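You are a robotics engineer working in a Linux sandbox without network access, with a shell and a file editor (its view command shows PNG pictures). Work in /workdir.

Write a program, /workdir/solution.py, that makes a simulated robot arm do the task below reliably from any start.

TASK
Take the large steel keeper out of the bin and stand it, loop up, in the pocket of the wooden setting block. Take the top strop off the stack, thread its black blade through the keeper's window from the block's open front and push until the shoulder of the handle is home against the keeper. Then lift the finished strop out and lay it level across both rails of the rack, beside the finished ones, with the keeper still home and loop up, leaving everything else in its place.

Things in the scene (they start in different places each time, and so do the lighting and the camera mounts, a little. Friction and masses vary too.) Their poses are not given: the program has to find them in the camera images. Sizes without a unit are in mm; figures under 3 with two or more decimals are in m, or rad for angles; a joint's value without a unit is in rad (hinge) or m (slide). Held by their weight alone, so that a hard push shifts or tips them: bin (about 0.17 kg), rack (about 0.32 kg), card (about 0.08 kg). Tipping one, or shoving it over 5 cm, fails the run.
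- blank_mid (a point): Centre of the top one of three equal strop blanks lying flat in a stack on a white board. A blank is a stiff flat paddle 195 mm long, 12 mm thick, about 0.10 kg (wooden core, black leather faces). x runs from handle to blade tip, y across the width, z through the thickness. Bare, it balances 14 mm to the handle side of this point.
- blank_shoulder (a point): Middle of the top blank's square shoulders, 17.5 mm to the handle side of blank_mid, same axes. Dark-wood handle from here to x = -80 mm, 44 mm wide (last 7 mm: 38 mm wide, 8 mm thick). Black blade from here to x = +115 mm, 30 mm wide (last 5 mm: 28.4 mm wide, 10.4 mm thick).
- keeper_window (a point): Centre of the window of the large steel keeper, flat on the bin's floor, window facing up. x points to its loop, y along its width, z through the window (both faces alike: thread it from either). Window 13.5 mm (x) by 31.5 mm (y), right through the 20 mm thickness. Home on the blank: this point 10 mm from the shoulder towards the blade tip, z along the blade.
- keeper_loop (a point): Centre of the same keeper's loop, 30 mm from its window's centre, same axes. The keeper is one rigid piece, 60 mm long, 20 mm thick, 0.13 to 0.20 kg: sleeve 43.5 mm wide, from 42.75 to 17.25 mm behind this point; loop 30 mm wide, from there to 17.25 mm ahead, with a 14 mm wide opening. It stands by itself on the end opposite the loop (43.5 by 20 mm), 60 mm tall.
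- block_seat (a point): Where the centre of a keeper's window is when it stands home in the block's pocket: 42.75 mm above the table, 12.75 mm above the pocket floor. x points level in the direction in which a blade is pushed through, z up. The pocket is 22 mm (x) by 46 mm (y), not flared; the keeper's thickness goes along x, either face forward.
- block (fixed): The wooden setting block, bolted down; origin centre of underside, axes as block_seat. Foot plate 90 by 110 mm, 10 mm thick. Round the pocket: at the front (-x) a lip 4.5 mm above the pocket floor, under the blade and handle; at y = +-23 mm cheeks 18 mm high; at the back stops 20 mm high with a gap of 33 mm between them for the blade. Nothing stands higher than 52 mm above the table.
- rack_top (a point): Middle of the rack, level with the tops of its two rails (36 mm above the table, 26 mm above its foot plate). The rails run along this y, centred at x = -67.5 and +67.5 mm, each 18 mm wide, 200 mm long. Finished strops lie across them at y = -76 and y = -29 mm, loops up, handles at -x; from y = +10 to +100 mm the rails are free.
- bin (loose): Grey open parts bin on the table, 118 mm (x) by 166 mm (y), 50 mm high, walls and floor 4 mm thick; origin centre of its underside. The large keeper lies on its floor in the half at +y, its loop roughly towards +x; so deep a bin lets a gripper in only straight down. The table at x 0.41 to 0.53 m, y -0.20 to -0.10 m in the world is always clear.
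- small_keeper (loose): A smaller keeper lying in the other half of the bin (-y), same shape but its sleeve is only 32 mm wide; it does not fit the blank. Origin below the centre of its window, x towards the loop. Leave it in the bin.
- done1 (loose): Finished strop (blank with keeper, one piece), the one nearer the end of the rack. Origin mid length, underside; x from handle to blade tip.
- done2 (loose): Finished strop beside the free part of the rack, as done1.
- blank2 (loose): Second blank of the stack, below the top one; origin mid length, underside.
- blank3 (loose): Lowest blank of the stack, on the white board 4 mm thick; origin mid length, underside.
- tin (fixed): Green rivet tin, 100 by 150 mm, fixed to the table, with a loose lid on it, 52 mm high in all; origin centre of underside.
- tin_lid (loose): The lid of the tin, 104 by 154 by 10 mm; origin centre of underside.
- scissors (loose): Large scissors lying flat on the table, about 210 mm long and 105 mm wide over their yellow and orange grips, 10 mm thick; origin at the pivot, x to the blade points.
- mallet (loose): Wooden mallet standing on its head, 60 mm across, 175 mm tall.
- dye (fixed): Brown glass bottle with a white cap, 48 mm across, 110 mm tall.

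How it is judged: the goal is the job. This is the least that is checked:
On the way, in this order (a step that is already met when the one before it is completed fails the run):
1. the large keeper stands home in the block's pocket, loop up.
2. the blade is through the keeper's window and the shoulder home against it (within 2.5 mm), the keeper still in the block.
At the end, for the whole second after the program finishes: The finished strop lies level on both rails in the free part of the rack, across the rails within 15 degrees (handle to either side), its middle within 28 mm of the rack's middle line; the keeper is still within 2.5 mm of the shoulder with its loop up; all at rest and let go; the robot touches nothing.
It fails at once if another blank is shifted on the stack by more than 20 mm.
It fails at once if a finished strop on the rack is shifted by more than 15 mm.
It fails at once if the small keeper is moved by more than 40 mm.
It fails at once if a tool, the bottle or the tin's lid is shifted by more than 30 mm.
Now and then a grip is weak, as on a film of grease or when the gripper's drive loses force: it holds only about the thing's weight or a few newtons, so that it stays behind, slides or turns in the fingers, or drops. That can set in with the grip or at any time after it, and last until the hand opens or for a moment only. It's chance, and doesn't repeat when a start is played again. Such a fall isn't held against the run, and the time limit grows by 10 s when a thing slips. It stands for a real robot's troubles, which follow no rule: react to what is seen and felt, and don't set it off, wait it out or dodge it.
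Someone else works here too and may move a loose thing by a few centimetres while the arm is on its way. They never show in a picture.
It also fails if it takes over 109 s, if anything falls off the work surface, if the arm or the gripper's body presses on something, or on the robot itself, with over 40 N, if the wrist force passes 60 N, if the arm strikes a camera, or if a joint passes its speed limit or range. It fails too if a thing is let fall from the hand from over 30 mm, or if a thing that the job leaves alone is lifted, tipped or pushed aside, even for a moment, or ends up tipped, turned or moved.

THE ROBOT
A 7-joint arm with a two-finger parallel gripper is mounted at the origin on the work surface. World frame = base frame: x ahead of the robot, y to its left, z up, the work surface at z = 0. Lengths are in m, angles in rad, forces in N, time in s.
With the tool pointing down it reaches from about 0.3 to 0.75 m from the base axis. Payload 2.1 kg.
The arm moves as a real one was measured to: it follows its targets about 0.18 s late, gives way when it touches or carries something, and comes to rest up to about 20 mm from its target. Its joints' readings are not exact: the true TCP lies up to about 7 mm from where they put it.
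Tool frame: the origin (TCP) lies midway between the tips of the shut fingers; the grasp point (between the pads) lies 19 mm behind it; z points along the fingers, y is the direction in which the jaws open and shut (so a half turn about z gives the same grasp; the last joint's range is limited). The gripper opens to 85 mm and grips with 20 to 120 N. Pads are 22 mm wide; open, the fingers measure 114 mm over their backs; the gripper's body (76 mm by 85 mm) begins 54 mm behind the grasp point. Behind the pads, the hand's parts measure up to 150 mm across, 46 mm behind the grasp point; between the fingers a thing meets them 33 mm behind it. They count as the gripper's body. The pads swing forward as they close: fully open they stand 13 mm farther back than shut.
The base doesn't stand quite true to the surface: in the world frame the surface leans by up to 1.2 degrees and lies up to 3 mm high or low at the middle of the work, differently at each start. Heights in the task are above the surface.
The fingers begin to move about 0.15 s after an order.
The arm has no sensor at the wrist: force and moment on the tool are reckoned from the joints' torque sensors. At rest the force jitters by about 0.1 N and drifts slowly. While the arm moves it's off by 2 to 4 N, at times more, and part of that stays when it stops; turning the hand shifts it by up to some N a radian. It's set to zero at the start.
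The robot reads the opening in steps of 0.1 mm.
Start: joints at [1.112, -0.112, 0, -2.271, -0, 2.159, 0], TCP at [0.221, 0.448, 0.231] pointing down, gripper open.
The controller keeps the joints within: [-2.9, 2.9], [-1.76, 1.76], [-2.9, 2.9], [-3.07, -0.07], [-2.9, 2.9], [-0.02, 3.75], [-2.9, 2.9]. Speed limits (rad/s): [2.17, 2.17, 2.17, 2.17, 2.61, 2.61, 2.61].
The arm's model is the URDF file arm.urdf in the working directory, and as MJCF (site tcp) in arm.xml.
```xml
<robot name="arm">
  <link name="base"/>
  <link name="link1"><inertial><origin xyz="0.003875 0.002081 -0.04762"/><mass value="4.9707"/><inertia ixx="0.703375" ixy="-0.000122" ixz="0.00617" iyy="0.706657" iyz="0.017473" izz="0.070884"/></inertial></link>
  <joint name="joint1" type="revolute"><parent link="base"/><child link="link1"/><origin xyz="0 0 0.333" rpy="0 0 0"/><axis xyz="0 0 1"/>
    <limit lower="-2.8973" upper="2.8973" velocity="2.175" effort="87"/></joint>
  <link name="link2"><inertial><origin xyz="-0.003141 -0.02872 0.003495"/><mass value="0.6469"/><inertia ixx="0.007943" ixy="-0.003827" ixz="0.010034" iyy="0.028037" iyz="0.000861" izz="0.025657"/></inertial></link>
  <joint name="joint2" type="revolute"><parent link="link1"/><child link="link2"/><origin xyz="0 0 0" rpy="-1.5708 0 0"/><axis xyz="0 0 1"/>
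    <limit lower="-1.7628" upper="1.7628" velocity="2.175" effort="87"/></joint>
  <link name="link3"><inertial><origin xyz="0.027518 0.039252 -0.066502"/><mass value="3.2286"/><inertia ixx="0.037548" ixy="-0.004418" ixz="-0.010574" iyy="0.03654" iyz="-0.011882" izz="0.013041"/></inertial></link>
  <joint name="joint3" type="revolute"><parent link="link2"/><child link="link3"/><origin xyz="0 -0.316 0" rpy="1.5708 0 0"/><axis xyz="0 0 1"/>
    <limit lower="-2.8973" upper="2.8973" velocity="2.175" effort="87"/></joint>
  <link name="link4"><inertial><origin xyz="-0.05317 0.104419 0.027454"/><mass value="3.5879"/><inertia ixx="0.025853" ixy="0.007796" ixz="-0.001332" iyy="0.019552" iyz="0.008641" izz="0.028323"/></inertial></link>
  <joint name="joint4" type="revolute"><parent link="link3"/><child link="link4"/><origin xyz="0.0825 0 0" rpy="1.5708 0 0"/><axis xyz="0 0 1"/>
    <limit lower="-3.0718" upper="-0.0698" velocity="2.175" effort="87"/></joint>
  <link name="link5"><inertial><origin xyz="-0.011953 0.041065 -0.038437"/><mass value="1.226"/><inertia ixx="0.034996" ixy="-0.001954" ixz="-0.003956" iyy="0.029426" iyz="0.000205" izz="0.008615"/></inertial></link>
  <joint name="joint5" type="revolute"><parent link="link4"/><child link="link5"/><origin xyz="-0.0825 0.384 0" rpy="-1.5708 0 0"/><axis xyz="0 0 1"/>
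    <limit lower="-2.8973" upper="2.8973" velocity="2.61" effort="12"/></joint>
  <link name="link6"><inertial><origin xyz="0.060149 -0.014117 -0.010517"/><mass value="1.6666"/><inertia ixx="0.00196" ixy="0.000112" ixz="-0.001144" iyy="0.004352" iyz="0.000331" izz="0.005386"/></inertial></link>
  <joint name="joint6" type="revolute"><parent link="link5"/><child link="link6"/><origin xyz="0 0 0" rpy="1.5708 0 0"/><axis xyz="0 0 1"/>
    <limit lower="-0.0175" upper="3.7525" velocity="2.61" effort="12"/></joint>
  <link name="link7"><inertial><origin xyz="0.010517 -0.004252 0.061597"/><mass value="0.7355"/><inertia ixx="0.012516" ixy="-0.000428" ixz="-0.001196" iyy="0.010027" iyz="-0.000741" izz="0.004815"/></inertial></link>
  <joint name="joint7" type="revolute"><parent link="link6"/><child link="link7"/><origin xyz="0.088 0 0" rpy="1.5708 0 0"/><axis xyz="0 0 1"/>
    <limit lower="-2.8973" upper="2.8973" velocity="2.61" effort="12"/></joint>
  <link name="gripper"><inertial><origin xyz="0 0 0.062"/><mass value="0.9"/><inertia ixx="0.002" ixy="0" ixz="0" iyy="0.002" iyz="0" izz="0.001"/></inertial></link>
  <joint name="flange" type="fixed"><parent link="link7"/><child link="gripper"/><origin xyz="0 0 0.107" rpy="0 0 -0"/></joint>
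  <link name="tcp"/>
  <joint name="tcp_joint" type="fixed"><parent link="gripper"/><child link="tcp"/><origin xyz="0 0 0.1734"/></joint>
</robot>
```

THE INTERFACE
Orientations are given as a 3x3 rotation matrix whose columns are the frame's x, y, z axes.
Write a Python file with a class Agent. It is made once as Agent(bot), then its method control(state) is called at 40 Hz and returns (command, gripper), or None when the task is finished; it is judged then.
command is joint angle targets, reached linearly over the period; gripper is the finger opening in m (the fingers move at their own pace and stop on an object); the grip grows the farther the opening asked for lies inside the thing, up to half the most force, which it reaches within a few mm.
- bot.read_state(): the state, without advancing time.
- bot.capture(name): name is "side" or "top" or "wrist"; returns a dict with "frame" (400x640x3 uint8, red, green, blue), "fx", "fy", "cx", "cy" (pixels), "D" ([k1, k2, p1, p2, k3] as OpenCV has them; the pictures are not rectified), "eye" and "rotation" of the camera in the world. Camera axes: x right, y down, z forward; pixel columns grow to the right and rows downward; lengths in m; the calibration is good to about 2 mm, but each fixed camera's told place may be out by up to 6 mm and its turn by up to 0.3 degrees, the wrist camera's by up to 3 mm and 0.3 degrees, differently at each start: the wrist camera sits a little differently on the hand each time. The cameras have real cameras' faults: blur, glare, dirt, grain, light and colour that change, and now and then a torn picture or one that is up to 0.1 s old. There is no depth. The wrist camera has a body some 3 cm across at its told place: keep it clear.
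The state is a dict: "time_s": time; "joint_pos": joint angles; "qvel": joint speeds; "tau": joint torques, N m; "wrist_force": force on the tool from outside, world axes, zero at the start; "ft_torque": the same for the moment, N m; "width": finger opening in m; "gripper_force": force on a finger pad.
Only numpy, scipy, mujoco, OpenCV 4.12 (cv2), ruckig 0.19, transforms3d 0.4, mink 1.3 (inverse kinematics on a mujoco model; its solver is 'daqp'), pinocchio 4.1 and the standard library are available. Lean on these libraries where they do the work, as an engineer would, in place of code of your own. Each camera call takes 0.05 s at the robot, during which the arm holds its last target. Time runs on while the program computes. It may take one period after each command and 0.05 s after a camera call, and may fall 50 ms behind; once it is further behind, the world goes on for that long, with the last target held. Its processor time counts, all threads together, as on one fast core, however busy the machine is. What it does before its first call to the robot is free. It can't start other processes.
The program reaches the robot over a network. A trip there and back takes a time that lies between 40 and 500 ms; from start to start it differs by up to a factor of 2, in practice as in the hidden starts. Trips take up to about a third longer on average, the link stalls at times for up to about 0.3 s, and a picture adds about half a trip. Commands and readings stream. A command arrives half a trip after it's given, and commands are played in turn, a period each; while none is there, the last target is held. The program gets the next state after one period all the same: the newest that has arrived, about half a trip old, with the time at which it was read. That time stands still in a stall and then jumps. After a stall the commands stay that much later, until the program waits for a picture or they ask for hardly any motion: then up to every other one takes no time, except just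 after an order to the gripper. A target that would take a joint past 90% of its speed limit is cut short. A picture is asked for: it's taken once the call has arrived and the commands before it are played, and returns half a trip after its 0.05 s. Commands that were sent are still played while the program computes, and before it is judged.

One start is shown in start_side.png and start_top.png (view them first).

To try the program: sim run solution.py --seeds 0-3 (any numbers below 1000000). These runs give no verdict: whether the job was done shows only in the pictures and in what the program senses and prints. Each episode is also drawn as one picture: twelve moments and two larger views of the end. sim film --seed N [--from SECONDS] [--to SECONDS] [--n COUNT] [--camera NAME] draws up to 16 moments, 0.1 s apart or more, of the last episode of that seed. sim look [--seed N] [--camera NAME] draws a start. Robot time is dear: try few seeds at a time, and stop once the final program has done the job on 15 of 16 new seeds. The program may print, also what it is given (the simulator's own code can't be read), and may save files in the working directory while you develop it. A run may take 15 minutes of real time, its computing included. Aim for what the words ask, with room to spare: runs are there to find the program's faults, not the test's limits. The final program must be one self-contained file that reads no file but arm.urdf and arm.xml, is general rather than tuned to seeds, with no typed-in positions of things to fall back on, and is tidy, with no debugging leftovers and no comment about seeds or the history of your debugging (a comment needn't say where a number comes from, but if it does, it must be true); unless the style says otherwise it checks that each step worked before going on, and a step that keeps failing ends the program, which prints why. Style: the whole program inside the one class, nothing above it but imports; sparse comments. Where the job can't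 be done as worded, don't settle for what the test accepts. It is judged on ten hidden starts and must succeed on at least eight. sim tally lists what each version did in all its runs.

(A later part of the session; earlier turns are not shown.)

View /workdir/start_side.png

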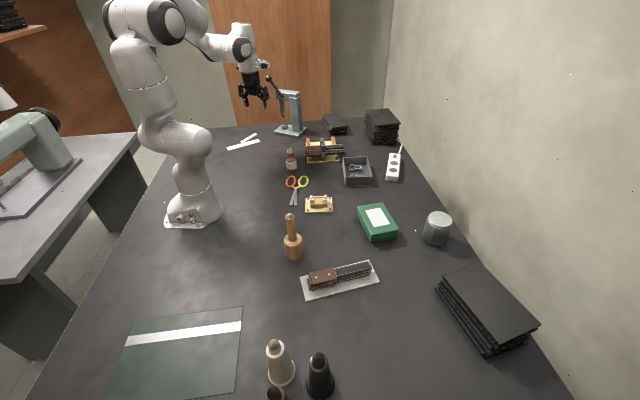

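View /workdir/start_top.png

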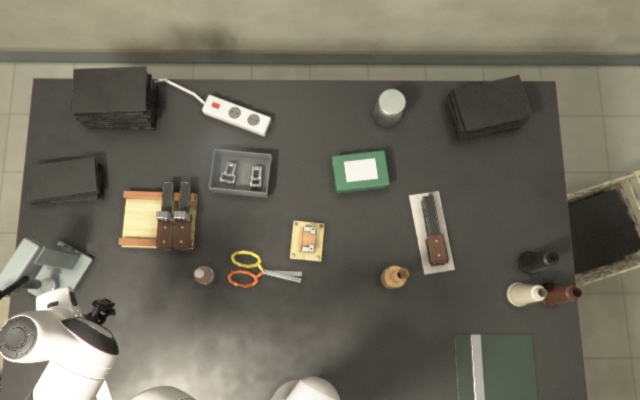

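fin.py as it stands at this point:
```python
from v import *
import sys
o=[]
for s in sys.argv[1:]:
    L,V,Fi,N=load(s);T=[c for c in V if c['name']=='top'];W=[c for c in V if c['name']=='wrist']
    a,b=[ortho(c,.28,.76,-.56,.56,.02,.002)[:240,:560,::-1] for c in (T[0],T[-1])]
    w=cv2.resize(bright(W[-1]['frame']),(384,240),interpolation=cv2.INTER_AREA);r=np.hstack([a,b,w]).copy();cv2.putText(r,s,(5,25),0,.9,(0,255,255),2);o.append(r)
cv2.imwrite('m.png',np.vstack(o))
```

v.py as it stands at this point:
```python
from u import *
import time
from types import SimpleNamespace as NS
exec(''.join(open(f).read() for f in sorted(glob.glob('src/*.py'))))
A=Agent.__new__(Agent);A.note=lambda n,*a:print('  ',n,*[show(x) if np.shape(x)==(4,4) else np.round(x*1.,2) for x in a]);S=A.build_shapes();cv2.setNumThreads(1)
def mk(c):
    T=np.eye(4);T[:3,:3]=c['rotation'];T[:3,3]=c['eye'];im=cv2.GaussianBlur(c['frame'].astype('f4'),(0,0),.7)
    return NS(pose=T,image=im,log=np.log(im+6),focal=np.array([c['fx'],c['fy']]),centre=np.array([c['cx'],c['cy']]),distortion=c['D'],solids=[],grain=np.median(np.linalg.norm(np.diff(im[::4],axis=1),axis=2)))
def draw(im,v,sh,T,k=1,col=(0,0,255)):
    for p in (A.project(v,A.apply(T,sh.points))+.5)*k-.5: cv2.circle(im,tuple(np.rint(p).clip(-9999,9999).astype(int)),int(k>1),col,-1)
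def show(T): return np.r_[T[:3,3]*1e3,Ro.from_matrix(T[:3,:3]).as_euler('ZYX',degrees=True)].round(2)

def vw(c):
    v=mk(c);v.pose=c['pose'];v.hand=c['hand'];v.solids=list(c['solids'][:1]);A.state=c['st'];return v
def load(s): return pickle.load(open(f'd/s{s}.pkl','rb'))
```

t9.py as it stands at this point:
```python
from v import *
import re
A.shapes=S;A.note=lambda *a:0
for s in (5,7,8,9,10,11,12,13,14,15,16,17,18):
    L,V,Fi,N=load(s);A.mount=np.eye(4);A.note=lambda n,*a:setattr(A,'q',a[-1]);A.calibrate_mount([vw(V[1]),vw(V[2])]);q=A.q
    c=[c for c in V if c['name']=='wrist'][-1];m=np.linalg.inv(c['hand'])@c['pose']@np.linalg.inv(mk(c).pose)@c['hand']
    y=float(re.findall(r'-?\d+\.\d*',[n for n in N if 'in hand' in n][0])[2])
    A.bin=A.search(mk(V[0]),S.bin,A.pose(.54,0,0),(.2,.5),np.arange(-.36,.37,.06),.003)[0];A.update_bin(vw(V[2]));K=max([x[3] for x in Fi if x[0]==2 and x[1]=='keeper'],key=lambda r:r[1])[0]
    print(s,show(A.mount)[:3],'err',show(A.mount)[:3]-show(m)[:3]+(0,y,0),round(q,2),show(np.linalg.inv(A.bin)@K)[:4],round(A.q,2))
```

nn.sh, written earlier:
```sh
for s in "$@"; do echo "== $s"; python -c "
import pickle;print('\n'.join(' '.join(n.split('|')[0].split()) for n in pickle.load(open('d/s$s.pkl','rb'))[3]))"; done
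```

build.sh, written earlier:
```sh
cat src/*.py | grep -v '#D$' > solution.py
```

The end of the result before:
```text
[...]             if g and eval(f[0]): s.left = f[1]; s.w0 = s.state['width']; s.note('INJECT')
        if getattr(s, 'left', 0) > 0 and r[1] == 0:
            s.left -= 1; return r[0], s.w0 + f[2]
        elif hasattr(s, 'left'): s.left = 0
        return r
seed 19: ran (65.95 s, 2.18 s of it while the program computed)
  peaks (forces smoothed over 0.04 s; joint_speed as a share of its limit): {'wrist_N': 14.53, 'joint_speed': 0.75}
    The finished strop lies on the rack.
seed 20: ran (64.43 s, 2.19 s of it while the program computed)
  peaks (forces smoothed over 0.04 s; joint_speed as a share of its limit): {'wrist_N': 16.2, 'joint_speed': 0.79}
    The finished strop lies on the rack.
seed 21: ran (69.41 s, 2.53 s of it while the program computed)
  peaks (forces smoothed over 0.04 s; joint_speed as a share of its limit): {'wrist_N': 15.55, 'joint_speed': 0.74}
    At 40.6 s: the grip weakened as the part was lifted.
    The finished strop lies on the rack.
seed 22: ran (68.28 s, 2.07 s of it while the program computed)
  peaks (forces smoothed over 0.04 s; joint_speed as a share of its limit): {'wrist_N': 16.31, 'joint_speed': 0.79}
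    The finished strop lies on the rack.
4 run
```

```bash
cd /workdir && sh nn.sh 19 20 21 22 | grep "==\|droop\|stopped\|freed\|SETB\|in block\|laid\|scan\|gap\| bin\|option\|depth"; python fin.py 19 20 21 22
```

View /workdir/m.png

```text
== 19
5.2 bin [ 658.66 -174.33 -0.42 -0.55 -0.19 -0.45] 0.74
5.2 bin [ 659.19 -170.58 -1.37 -0.46 -0.7 -0.37] 0.67
5.2 option 0.03 0
17.7 depth error -0.05 True
29.4 in block [-4.99 -0.1 11.23]
31.1 in block [0.82 0.59 1.56]
46.4 touch droop 1.43
51.7 stopped [103.77 0.85 1.85]
52.4 gap [11.34 0.14 -0.44 0.25 0. 0.03] 0.67
57.6 gap [10.22 -0.47 -0.51 -0.55 0. 0.33] 0.7
59.0 gap [10.15 -0.51 -0.5 -0.31 0. 0.28] 0.65
63.7 laid [ 1.16 -2.24 -2.45 2.69 -1.06 -3.08]
63.7 gap [10.35 -0.54 -0.52 0.16 -0.07 -0.1 ] 0.83
== 20
5.2 bin [655.87 176.23 -0.36 4.4 -0. -0.82] 0.75
5.2 bin [656.33 176.64 -1.76 4.45 -0.66 -0.84] 0.67
5.2 option 0.03 0
17.2 depth error 1.5 True
28.6 in block [-4.98 -0.08 11.42]
30.1 in block [0.85 1.27 1.71]
45.4 touch droop 0.54
50.6 stopped [104.01 0.43 1.03]
51.1 gap [10.75 0.12 -0.49 -0.67 -0. 0.15] 0.67
56.4 gap [ 9.96 0.38 -0.51 -0.41 -0. -0.13] 0.69
57.6 gap [ 9.97 0.38 -0.51 -0.4 -0. -0.13] 0.69
62.3 laid [ 0.2 -2.21 -3.45 0.07 -4.41 -2.74]
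62.3 gap [ 9.67 0. -0.44 -0.03 -0.06 -0.48] 0.75
== 21
5.0 bin [ 642.02 -175.05 5.42 -3.67 0.29 -0.03] 0.49
5.0 bin [ 641.79 -174.37 6.86 -3.18 0.44 0.1 ] 0.48
5.0 option 0.03 0
16.9 depth error 0.7 True
28.1 in block [-5.15 -0.46 10.83]
29.7 in block [0.06 0.44 2.06]
40.6 SETBACK the grip weakened as the part was lifted
50.8 touch droop 2.82
56.1 stopped [105.13 -0.96 0.3 ]
56.6 gap [10.41 0.72 -0.47 -0.9 0. -0.02] 0.57
61.8 gap [10.17 0.49 -0.51 0.09 -0. -0.21] 0.63
63.1 gap [10.05 0.35 -0.49 -0.5 -0. -0.02] 0.64
67.2 laid [-0.29 -1.8 -0.23 -1.1 -3.32 -7.12]
67.2 gap [10.75 -0.07 -0.54 0.23 0.07 -0.16] 0.79
== 22
5.5 bin [ 642.1 -187.13 1.77 -0.29 -0.04 0.04] 0.63
5.5 bin [ 641.76 -187.75 0.08 -0.56 0.44 -1.02] 0.54
5.5 option 0.03 0
18.3 depth error 0.01 True
30.4 in block [-5.16 -0.58 10.72]
32.1 in block [0.34 0.49 2.06]
48.1 touch droop 0.48
53.8 stopped [105.9 0.5 -0.49]
54.5 gap [10.3 -0.66 -0.5 0.31 0. 0.22] 0.62
59.6 gap [ 9.7 0.03 -0.56 -0.45 -0. -0.03] 0.62
61.1 gap [ 9.66 0.01 -0.57 -0.51 -0. -0.02] 0.67
65.8 laid [ -1.16 -2.12 -1.05 0.21 -2.91 -13.28]
65.8 gap [10.37 0.24 -0.56 0.32 0.04 -0.44] 0.73
```

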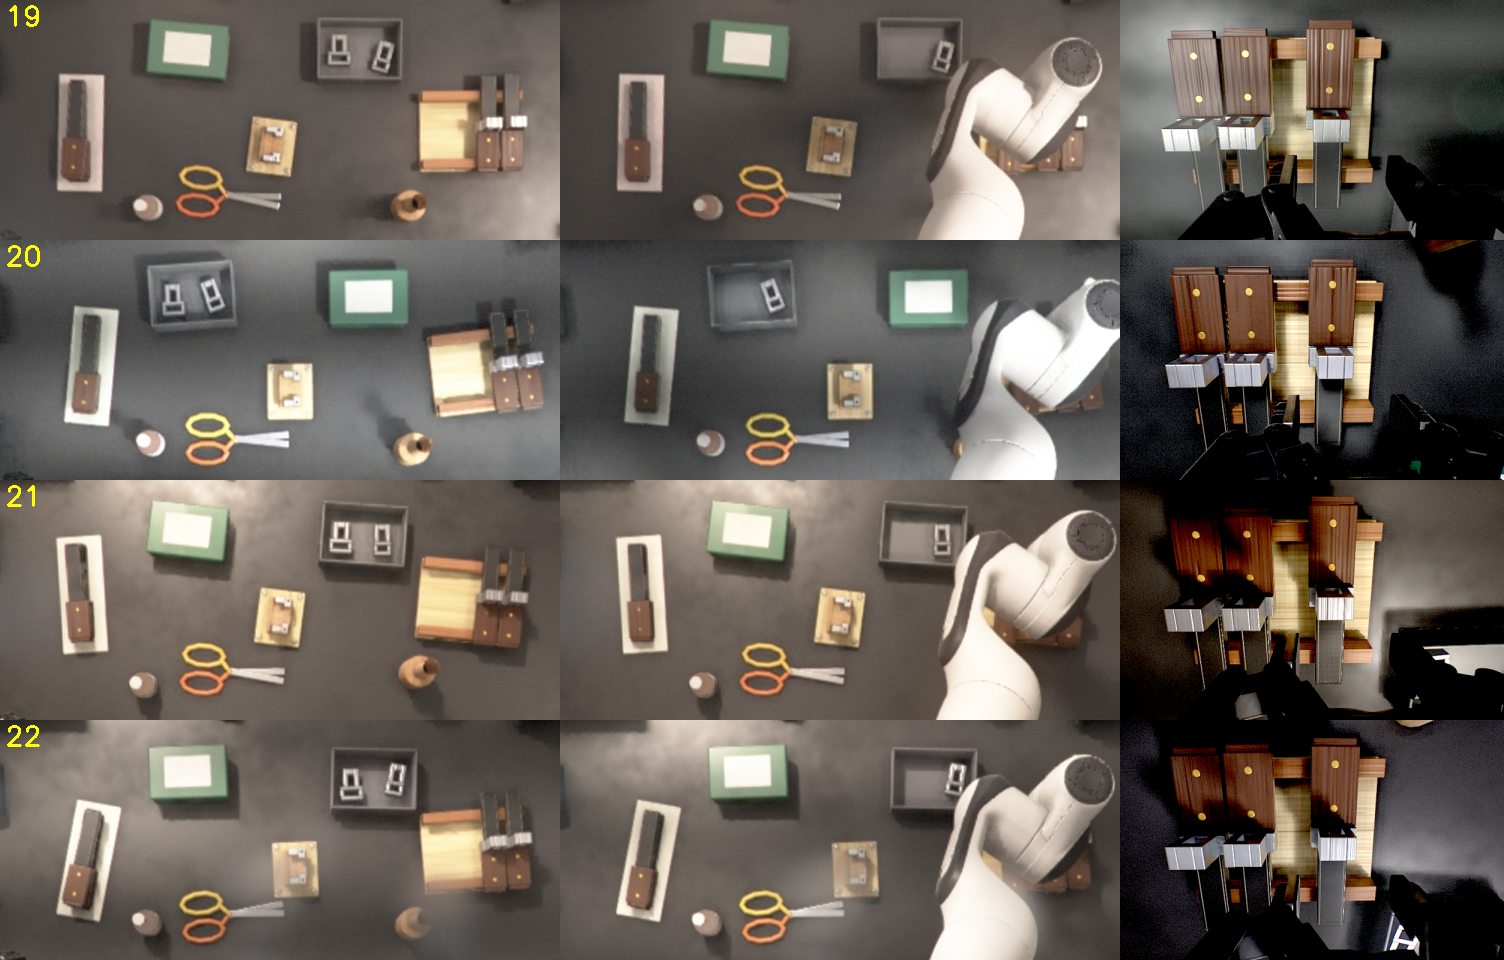

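```bash
cd /workdir && cat > t9.py <<'E'
from v import *
A.note=lambda *a:None
for s in [7,8,9,10,11,12,13,14,15,16,17,18,19,20,21,22]:
    try: L,V,Fi,N=load(s)
    except Exception as e: continue
    top=mk(V[0]); v=vw(V[2])
    A.bin=A.search(top,S.bin,A.pose(.54,0,0),(.2,.5),np.arange(-.36,.37,.06),.003)[0]; b0=A.bin
    ib=A.pose(-.017,.04,.014)
    A.update_bin(v); b1=A.bin
    k,sh=A.match(v,S.keeper,A.bin@ib,.04,.7)
    A.update_bin(v,[k[2,3]-.014])
    print(s,show(b0)[:4],show(b1)[:4],show(A.bin)[:4],round(sh,2),show(np.linalg.inv(A.bin)@k)[:4])
E
python t9.py
```

```text
Traceback (most recent call last):
  File "/workdir/t9.py", line 9, in <module>
    A.update_bin(v); b1=A.bin
    ~~~~~~~~~~~~^^^
  File "<string>", line 551, in update_bin
  File "<string>", line 529, in best
  File "<string>", line 551, in <genexpr>
AttributeError: 'Agent' object has no attribute 'shapes'. Did you mean: 'shape'?
```

```bash
cd /workdir && sed -i '2a A.shapes=S' t9.py && python t9.py
```

```text
7 [636. 174.   0.   0.] [646.26 173.73  10.76  -1.22] [645.82 173.51   9.68  -1.3 ] 0.91 [-11.59  39.01  13.68   2.63]
8 [645. 162.   0.   0.] [651.16 155.11  -2.62  -0.2 ] [651.78 159.59  -4.21  -0.2 ] 0.96 [-16.    40.2   18.83  -2.16]
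9 [660.   162.     0.    -6.88] [657.15 162.19   0.14  -4.66] [657.23 161.92  -0.63  -4.78] 0.96 [-14.6   41.08  13.41   7.47]
10 [651.   162.     0.    -6.88] [655.   160.18   2.96  -4.54] [657.65 161.47  -2.7   -4.45] 0.95 [-15.28  36.39  18.72  -0.65]
11 [648.   174.     0.     3.44] [661.69 169.24   0.23   2.91] [665.45 169.42  -0.17   2.93] 0.96 [-23.63  38.05  13.53   6.91]
12 [636.   171.     0.    -6.88] [645.81 152.    -5.13  -6.17] [644.67 158.81   5.62  -6.29] 0.93 [-18.65  37.36  13.34   7.27]
13 [648.   174.     0.     3.44] [652.26 172.51   4.53   3.88] [652.46 172.37   4.07   3.78] 0.96 [-16.58  40.68  13.67  -6.59]
14 [ 633.   -156.      0.      3.44] [ 643.61 -168.15    3.94    3.78] [ 643.1  -169.75    5.57    4.02] 0.94 [-19.29  37.2   13.21   2.76]
15 [636.   177.     0.    -3.44] [646.79 162.14   7.5   -2.96] [646.94 162.14   7.04  -2.91] 0.95 [-17.91  41.41  13.66   1.97]
16 [642.   162.     0.     3.44] [659.4  159.91   6.28   5.5 ] [658.51 162.05  -1.52   5.51] 0.96 [-20.55  38.16  19.11   2.66]
17 [636. 180.   0.   0.] [644.77 173.66  10.97   0.39] [644.21 173.54  10.42   0.46] 0.94 [-15.53  36.47  13.96  -8.4 ]
18 [657.   168.     0.     3.44] [660.01 165.28  10.82   5.06] [662.75 162.87   5.34   5.06] 0.95 [-24.53  39.85  18.27   3.57]
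19 [ 651. -153.    0.    0.] [ 658.66 -174.33   -0.42   -0.55] [ 659.19 -170.58   -1.37   -0.46] 0.9 [-14.91  37.96  18.56   0.28]
20 [648.   177.     0.     3.44] [655.87 176.23  -0.36   4.4 ] [656.33 176.64  -1.76   4.44] 0.96 [-21.98  39.46  18.61  -1.17]
21 [ 642.   -165.      0.     -3.44] [ 642.02 -175.05    5.42   -3.67] [ 641.79 -174.37    6.86   -3.18] 0.92 [-18.94  41.27   9.07   0.94]
22 [ 633. -186.    0.    0.] [ 642.1  -187.13    1.77   -0.29] [ 641.76 -187.75    0.08   -0.55] 0.95 [-21.73  42.13  13.6    4.01]
```

```bash
cd /workdir && sh build.sh && grep -n "note\|#D\|seed" solution.py; python -m pyflakes solution.py 2>/dev/null; md5sum solution.py; sim run solution.py --seeds 100-103
```

```text
a74f7289bc856d2b1a696f68124837d0  solution.py
seed 100: ran (65.98 s, 1.88 s of it while the program computed)
  peaks (forces smoothed over 0.04 s; joint_speed as a share of its limit): {'wrist_N': 15.19, 'joint_speed': 0.74}
  printed:
    The finished strop lies on the rack.
seed 101: ran (63.7 s, 1.96 s of it while the program computed)
  peaks (forces smoothed over 0.04 s; joint_speed as a share of its limit): {'wrist_N': 15.34, 'joint_speed': 0.79}
  printed:
    The finished strop lies on the rack.
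seed 102: ran (65.7 s, 1.87 s of it while the program computed)
  peaks (forces smoothed over 0.04 s; joint_speed as a share of its limit): {'wrist_N': 16.41, 'joint_speed': 0.77}
  printed:
    The finished strop lies on the rack.
seed 103: ran (63.23 s, 2.17 s of it while the program computed)
  peaks (forces smoothed over 0.04 s; joint_speed as a share of its limit): {'wrist_N': 15.78, 'joint_speed': 0.82}
  printed:
    The finished strop lies on the rack.
seed 100 drawn, picture: /workdir/pics/film_56_100.png
seed 101 drawn, picture: /workdir/pics/film_56_101.png
seed 102 drawn, picture: /workdir/pics/film_56_102.png
seed 103 drawn, picture: /workdir/pics/film_56_103.png
4 run
```

View /workdir/pics/film_56_100.png

```bash
cd /workdir && sim tally | tail -2; python -c "
import cv2;print(cv2.imread('pics/film_56_100.png').shape)"
```

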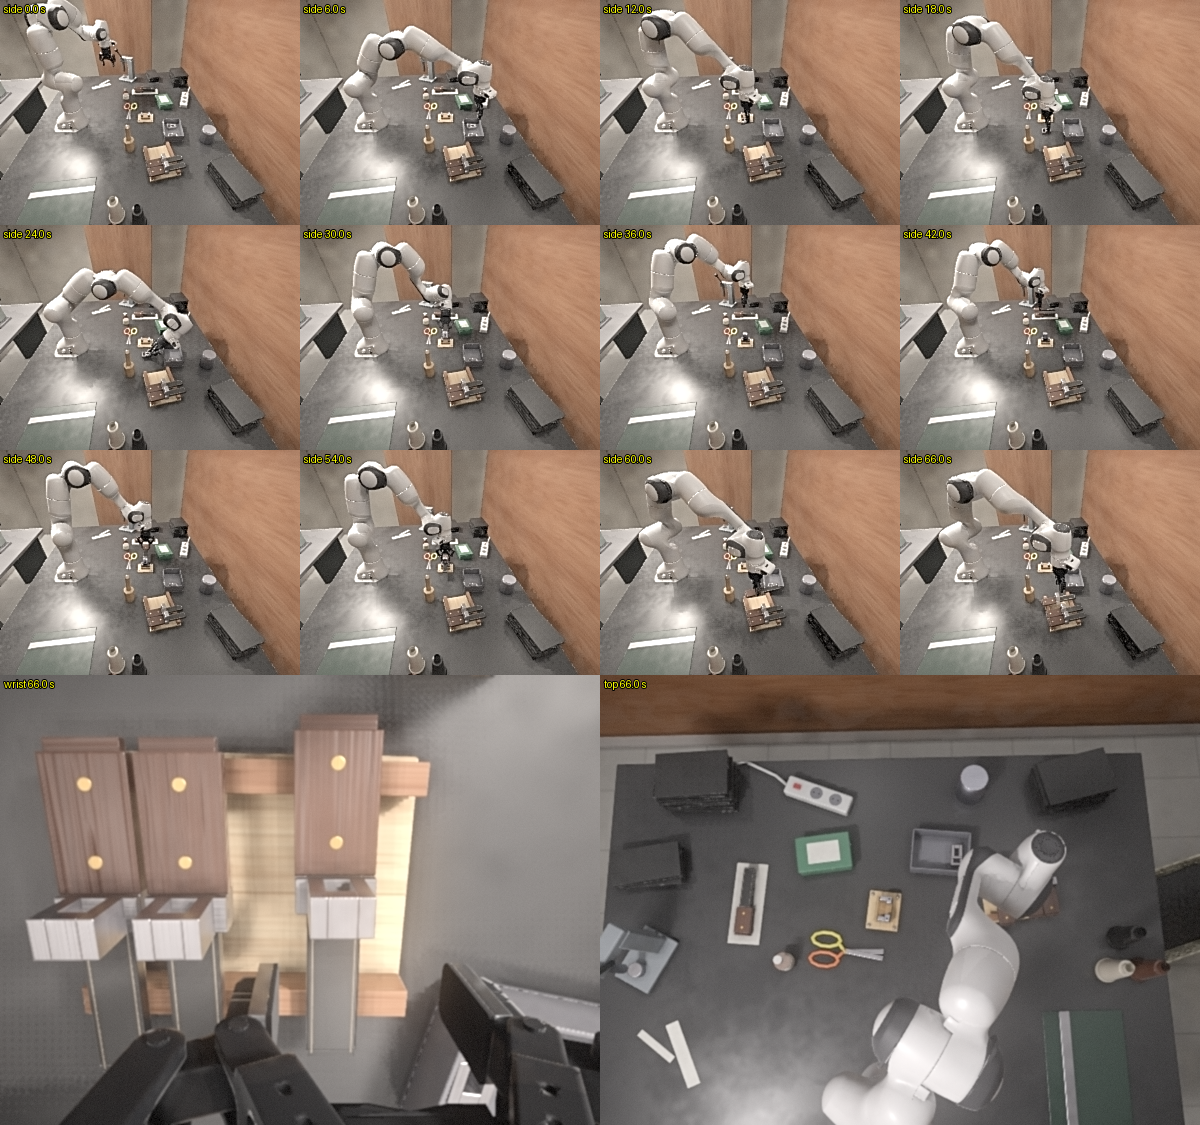

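```text
version 13, dev.py: 4 runs, on seeds 19-22; peak wrist force 16 N, highest fall 2 mm, largest shift of a thing to be left alone 1 mm
version 14, solution.py as it stands: 4 runs, on seeds 100-103; peak wrist force 16 N, highest fall 2 mm, largest shift of a thing to be left alone 0 mm
(1125, 1200, 3)
```

```bash
cd /workdir && sim run solution.py --seeds 104-107; sim tally | tail -1
cat > ends.py <<'E'
import cv2,glob,sys,os,numpy as np
t=[]
for s in sys.argv[1:]:
    f=max(glob.glob(f'pics/film_*_{s}.png'),key=os.path.getmtime); im=cv2.resize(cv2.imread(f)[675:],(880,330),interpolation=cv2.INTER_AREA)
    cv2.putText(im,s,(5,40),0,.9,(0,255,255),2); t.append(im)
cv2.imwrite('m.png',np.vstack([np.hstack(t[i:i+2]) for i in range(0,len(t),2)]))
E
python ends.py 100 101 102 103 104 105 106 107
```

View /workdir/m.png

```text
seed 104: ran (72.63 s, 1.82 s of it while the program computed)
  peaks (forces smoothed over 0.04 s; joint_speed as a share of its limit): {'wrist_N': 14.65, 'joint_speed': 0.75}
  printed:
    At 25.5 s: the grip weakened as the part was lifted.
    The finished strop lies on the rack.
seed 105: ran (65.39 s, 1.86 s of it while the program computed)
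  peaks (forces smoothed over 0.04 s; joint_speed as a share of its limit): {'wrist_N': 14.76, 'joint_speed': 0.77}
  printed:
    The finished strop lies on the rack.
seed 106: ran (62.88 s, 1.81 s of it while the program computed)
  peaks (forces smoothed over 0.04 s; joint_speed as a share of its limit): {'wrist_N': 13.92, 'joint_speed': 0.78}
  printed:
    The finished strop lies on the rack.
seed 107: ran (64.34 s, 1.78 s of it while the program computed)
  peaks (forces smoothed over 0.04 s; joint_speed as a share of its limit): {'wrist_N': 16.09, 'joint_speed': 0.8}
  printed:
    The finished strop lies on the rack.
seed 104 drawn, picture: /workdir/pics/film_60_104.png
seed 105 drawn, picture: /workdir/pics/film_60_105.png
seed 106 drawn, picture: /workdir/pics/film_60_106.png
seed 107 drawn, picture: /workdir/pics/film_60_107.png
4 run
version 14, solution.py as it stands: 8 runs, on seeds 100-107; peak wrist force 16 N, highest fall 2 mm, largest shift of a thing to be left alone 0 mm
```

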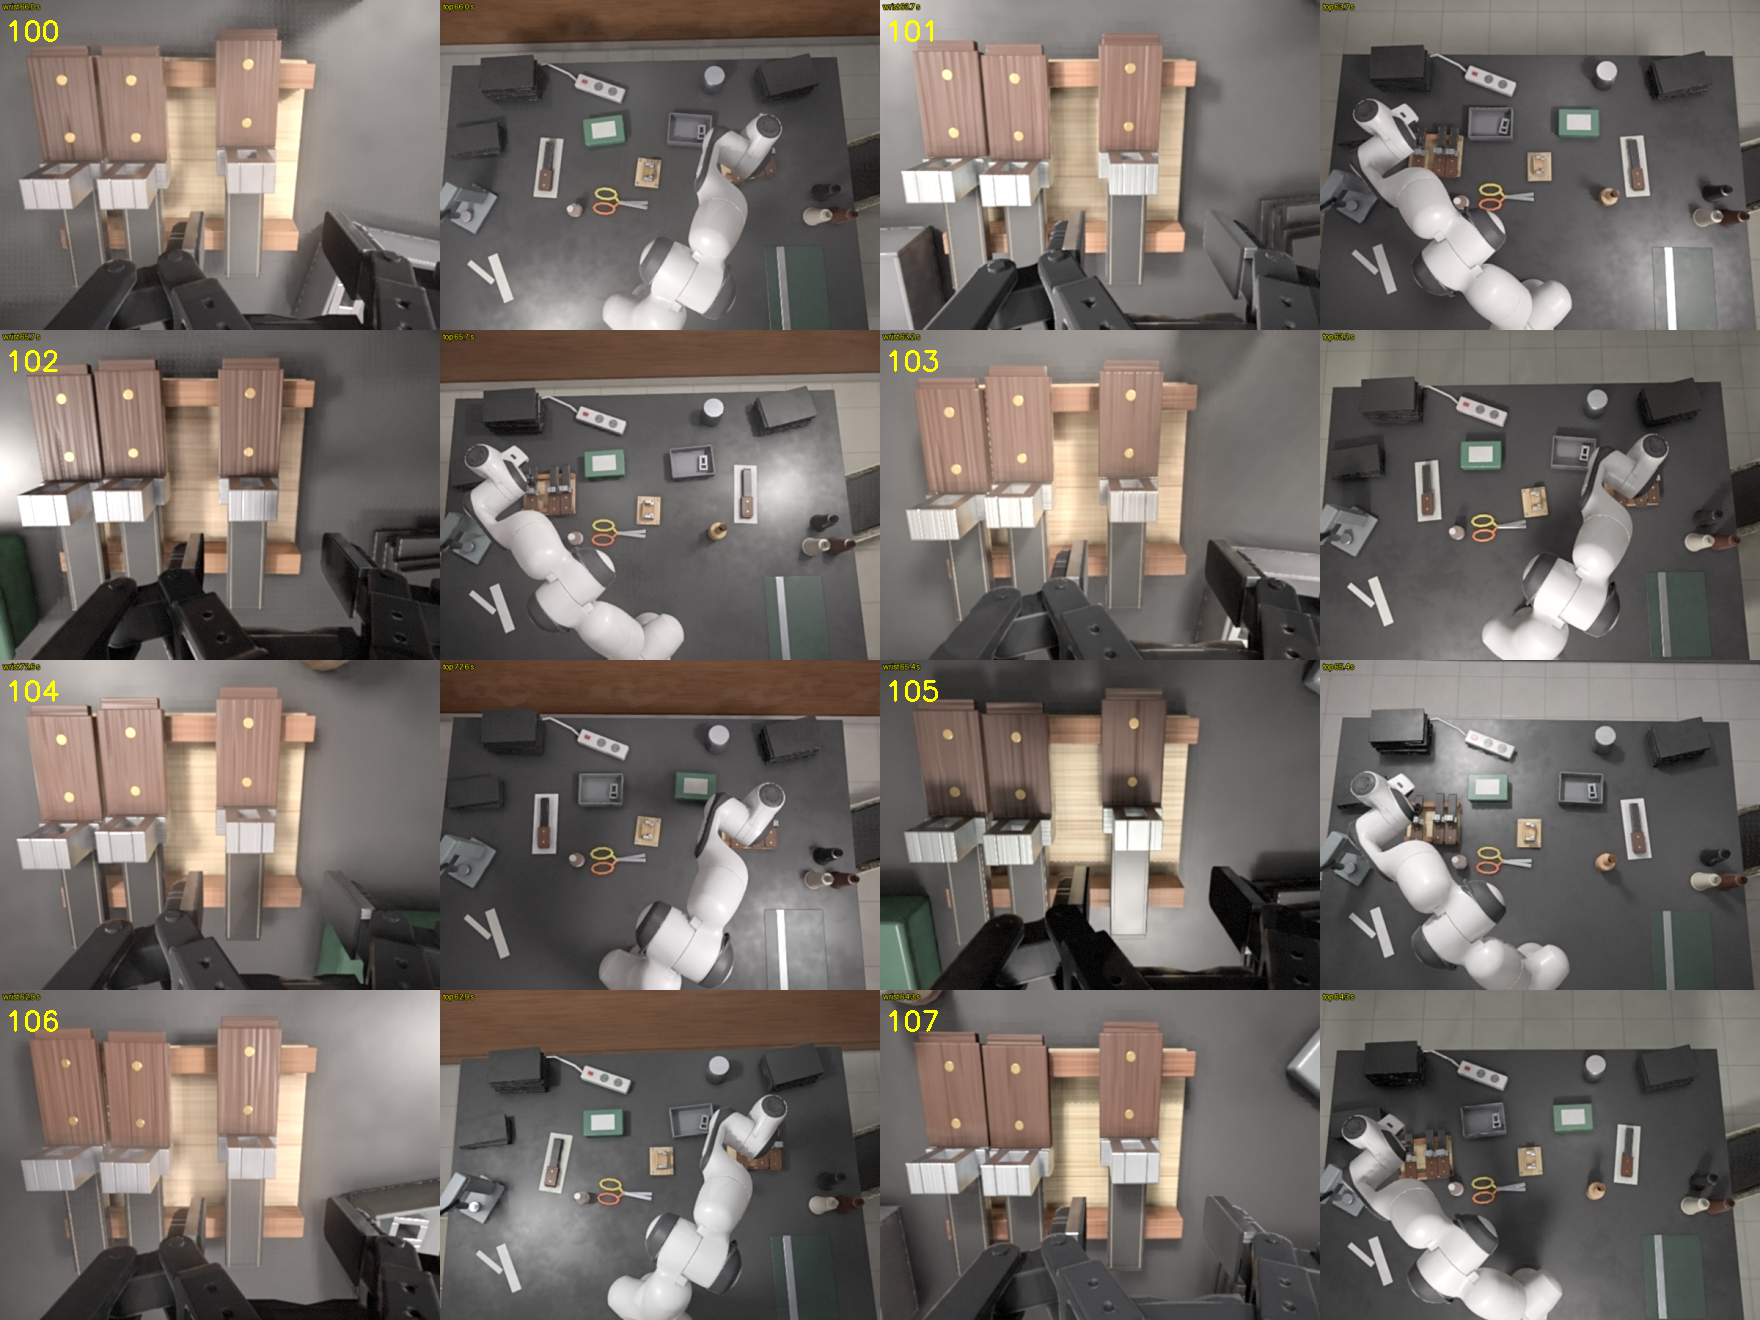

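```bash
cd /workdir && sim run solution.py --seeds 108-111 | grep -v drawn; sim tally | tail -1
```

```text
seed 108: ran (63.76 s, 1.88 s of it while the program computed)
  peaks (forces smoothed over 0.04 s; joint_speed as a share of its limit): {'wrist_N': 15.86, 'joint_speed': 0.77}
  printed:
    The finished strop lies on the rack.
seed 109: ran (62.37 s, 1.93 s of it while the program computed)
  peaks (forces smoothed over 0.04 s; joint_speed as a share of its limit): {'wrist_N': 16.05, 'joint_speed': 0.76}
  printed:
    The finished strop lies on the rack.
seed 110: ran (64.01 s, 1.9 s of it while the program computed)
  peaks (forces smoothed over 0.04 s; joint_speed as a share of its limit): {'wrist_N': 14.27, 'joint_speed': 0.78}
  printed:
    The finished strop lies on the rack.
seed 111: ran (64.77 s, 1.81 s of it while the program computed)
  peaks (forces smoothed over 0.04 s; joint_speed as a share of its limit): {'wrist_N': 15.87, 'joint_speed': 0.8}
  printed:
    The finished strop lies on the rack.
4 run
version 14, solution.py as it stands: 12 runs, on seeds 100-111; peak wrist force 16 N, highest fall 2 mm, largest shift of a thing to be left alone 0 mm
```

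```bash
cd /workdir && md5sum solution.py; sim tally | tail -1; ls pics | grep "_11[0-9].png"
```

```text
a74f7289bc856d2b1a696f68124837d0  solution.py
version 14, solution.py as it stands: 12 runs, on seeds 100-111; peak wrist force 16 N, highest fall 2 mm, largest shift of a thing to be left alone 0 mm
film_64_110.png
film_64_111.png
```

```bash
cd /workdir && sim run solution.py --seeds 112-115 | grep -v drawn; sim tally | tail -1; python ends.py 108 109 110 111 112 113 114 115
```

View /workdir/m.png

```text
seed 112: ran (67.83 s, 1.92 s of it while the program computed)
  peaks (forces smoothed over 0.04 s; joint_speed as a share of its limit): {'wrist_N': 14.88, 'joint_speed': 0.75}
  printed:
    The finished strop lies on the rack.
seed 113: ran (62.08 s, 1.92 s of it while the program computed)
  peaks (forces smoothed over 0.04 s; joint_speed as a share of its limit): {'wrist_N': 17.08, 'joint_speed': 0.8}
  printed:
    The finished strop lies on the rack.
seed 114: ran (76.28 s, 1.99 s of it while the program computed)
  peaks (forces smoothed over 0.04 s; joint_speed as a share of its limit): {'wrist_N': 15.97, 'joint_speed': 0.8}
  printed:
    At 11.1 s: the grip weakened as the part was lifted.
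    At 16.9 s: the grip weakened as the part was lifted.
    The finished strop lies on the rack.
seed 115: ran (66.09 s, 1.91 s of it while the program computed)
  peaks (forces smoothed over 0.04 s; joint_speed as a share of its limit): {'wrist_N': 14.57, 'joint_speed': 0.8}
  printed:
    The finished strop lies on the rack.
4 run
version 14, solution.py as it stands: 16 runs, on seeds 100-115; peak wrist force 17 N, highest fall 2 mm, largest shift of a thing to be left alone 0 mm
```

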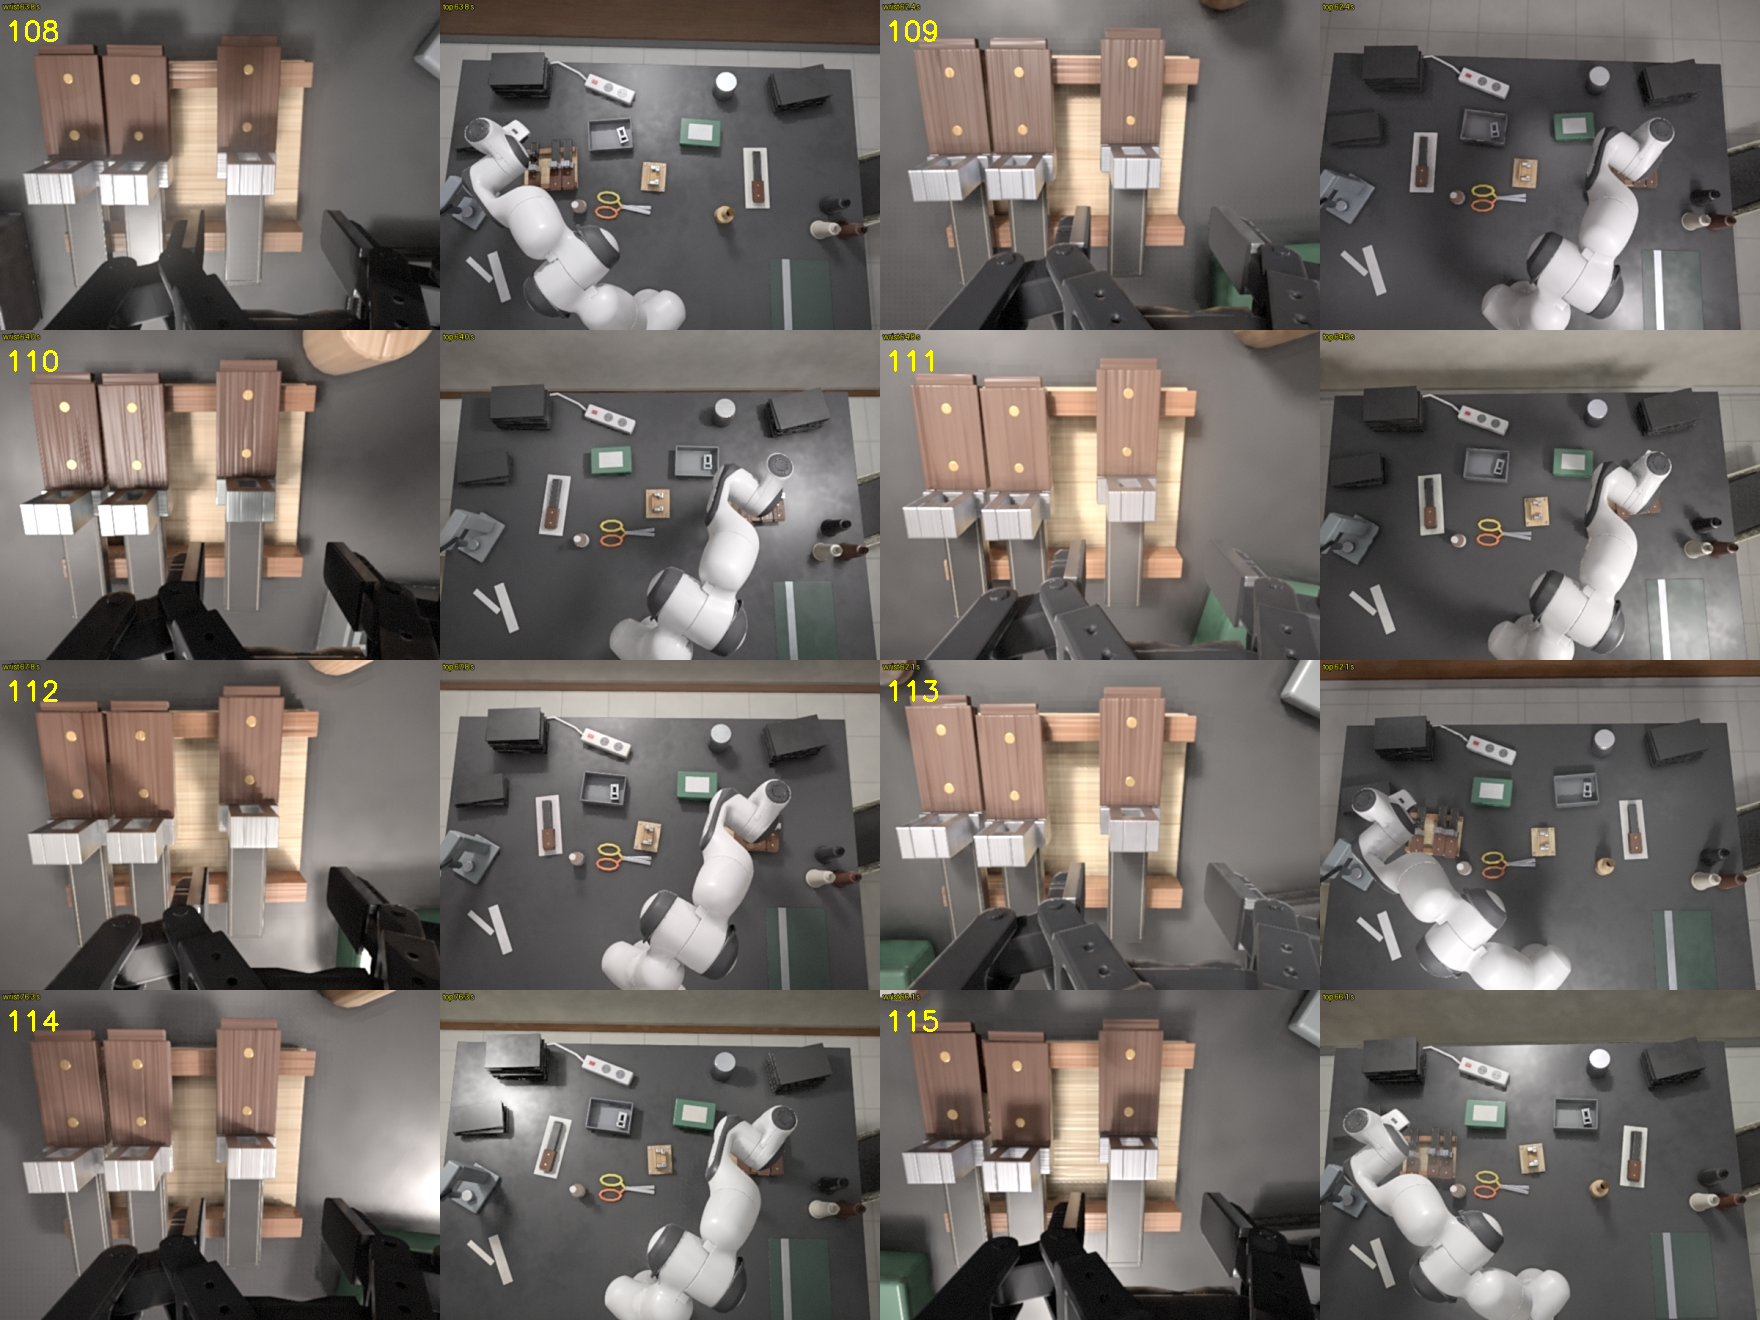

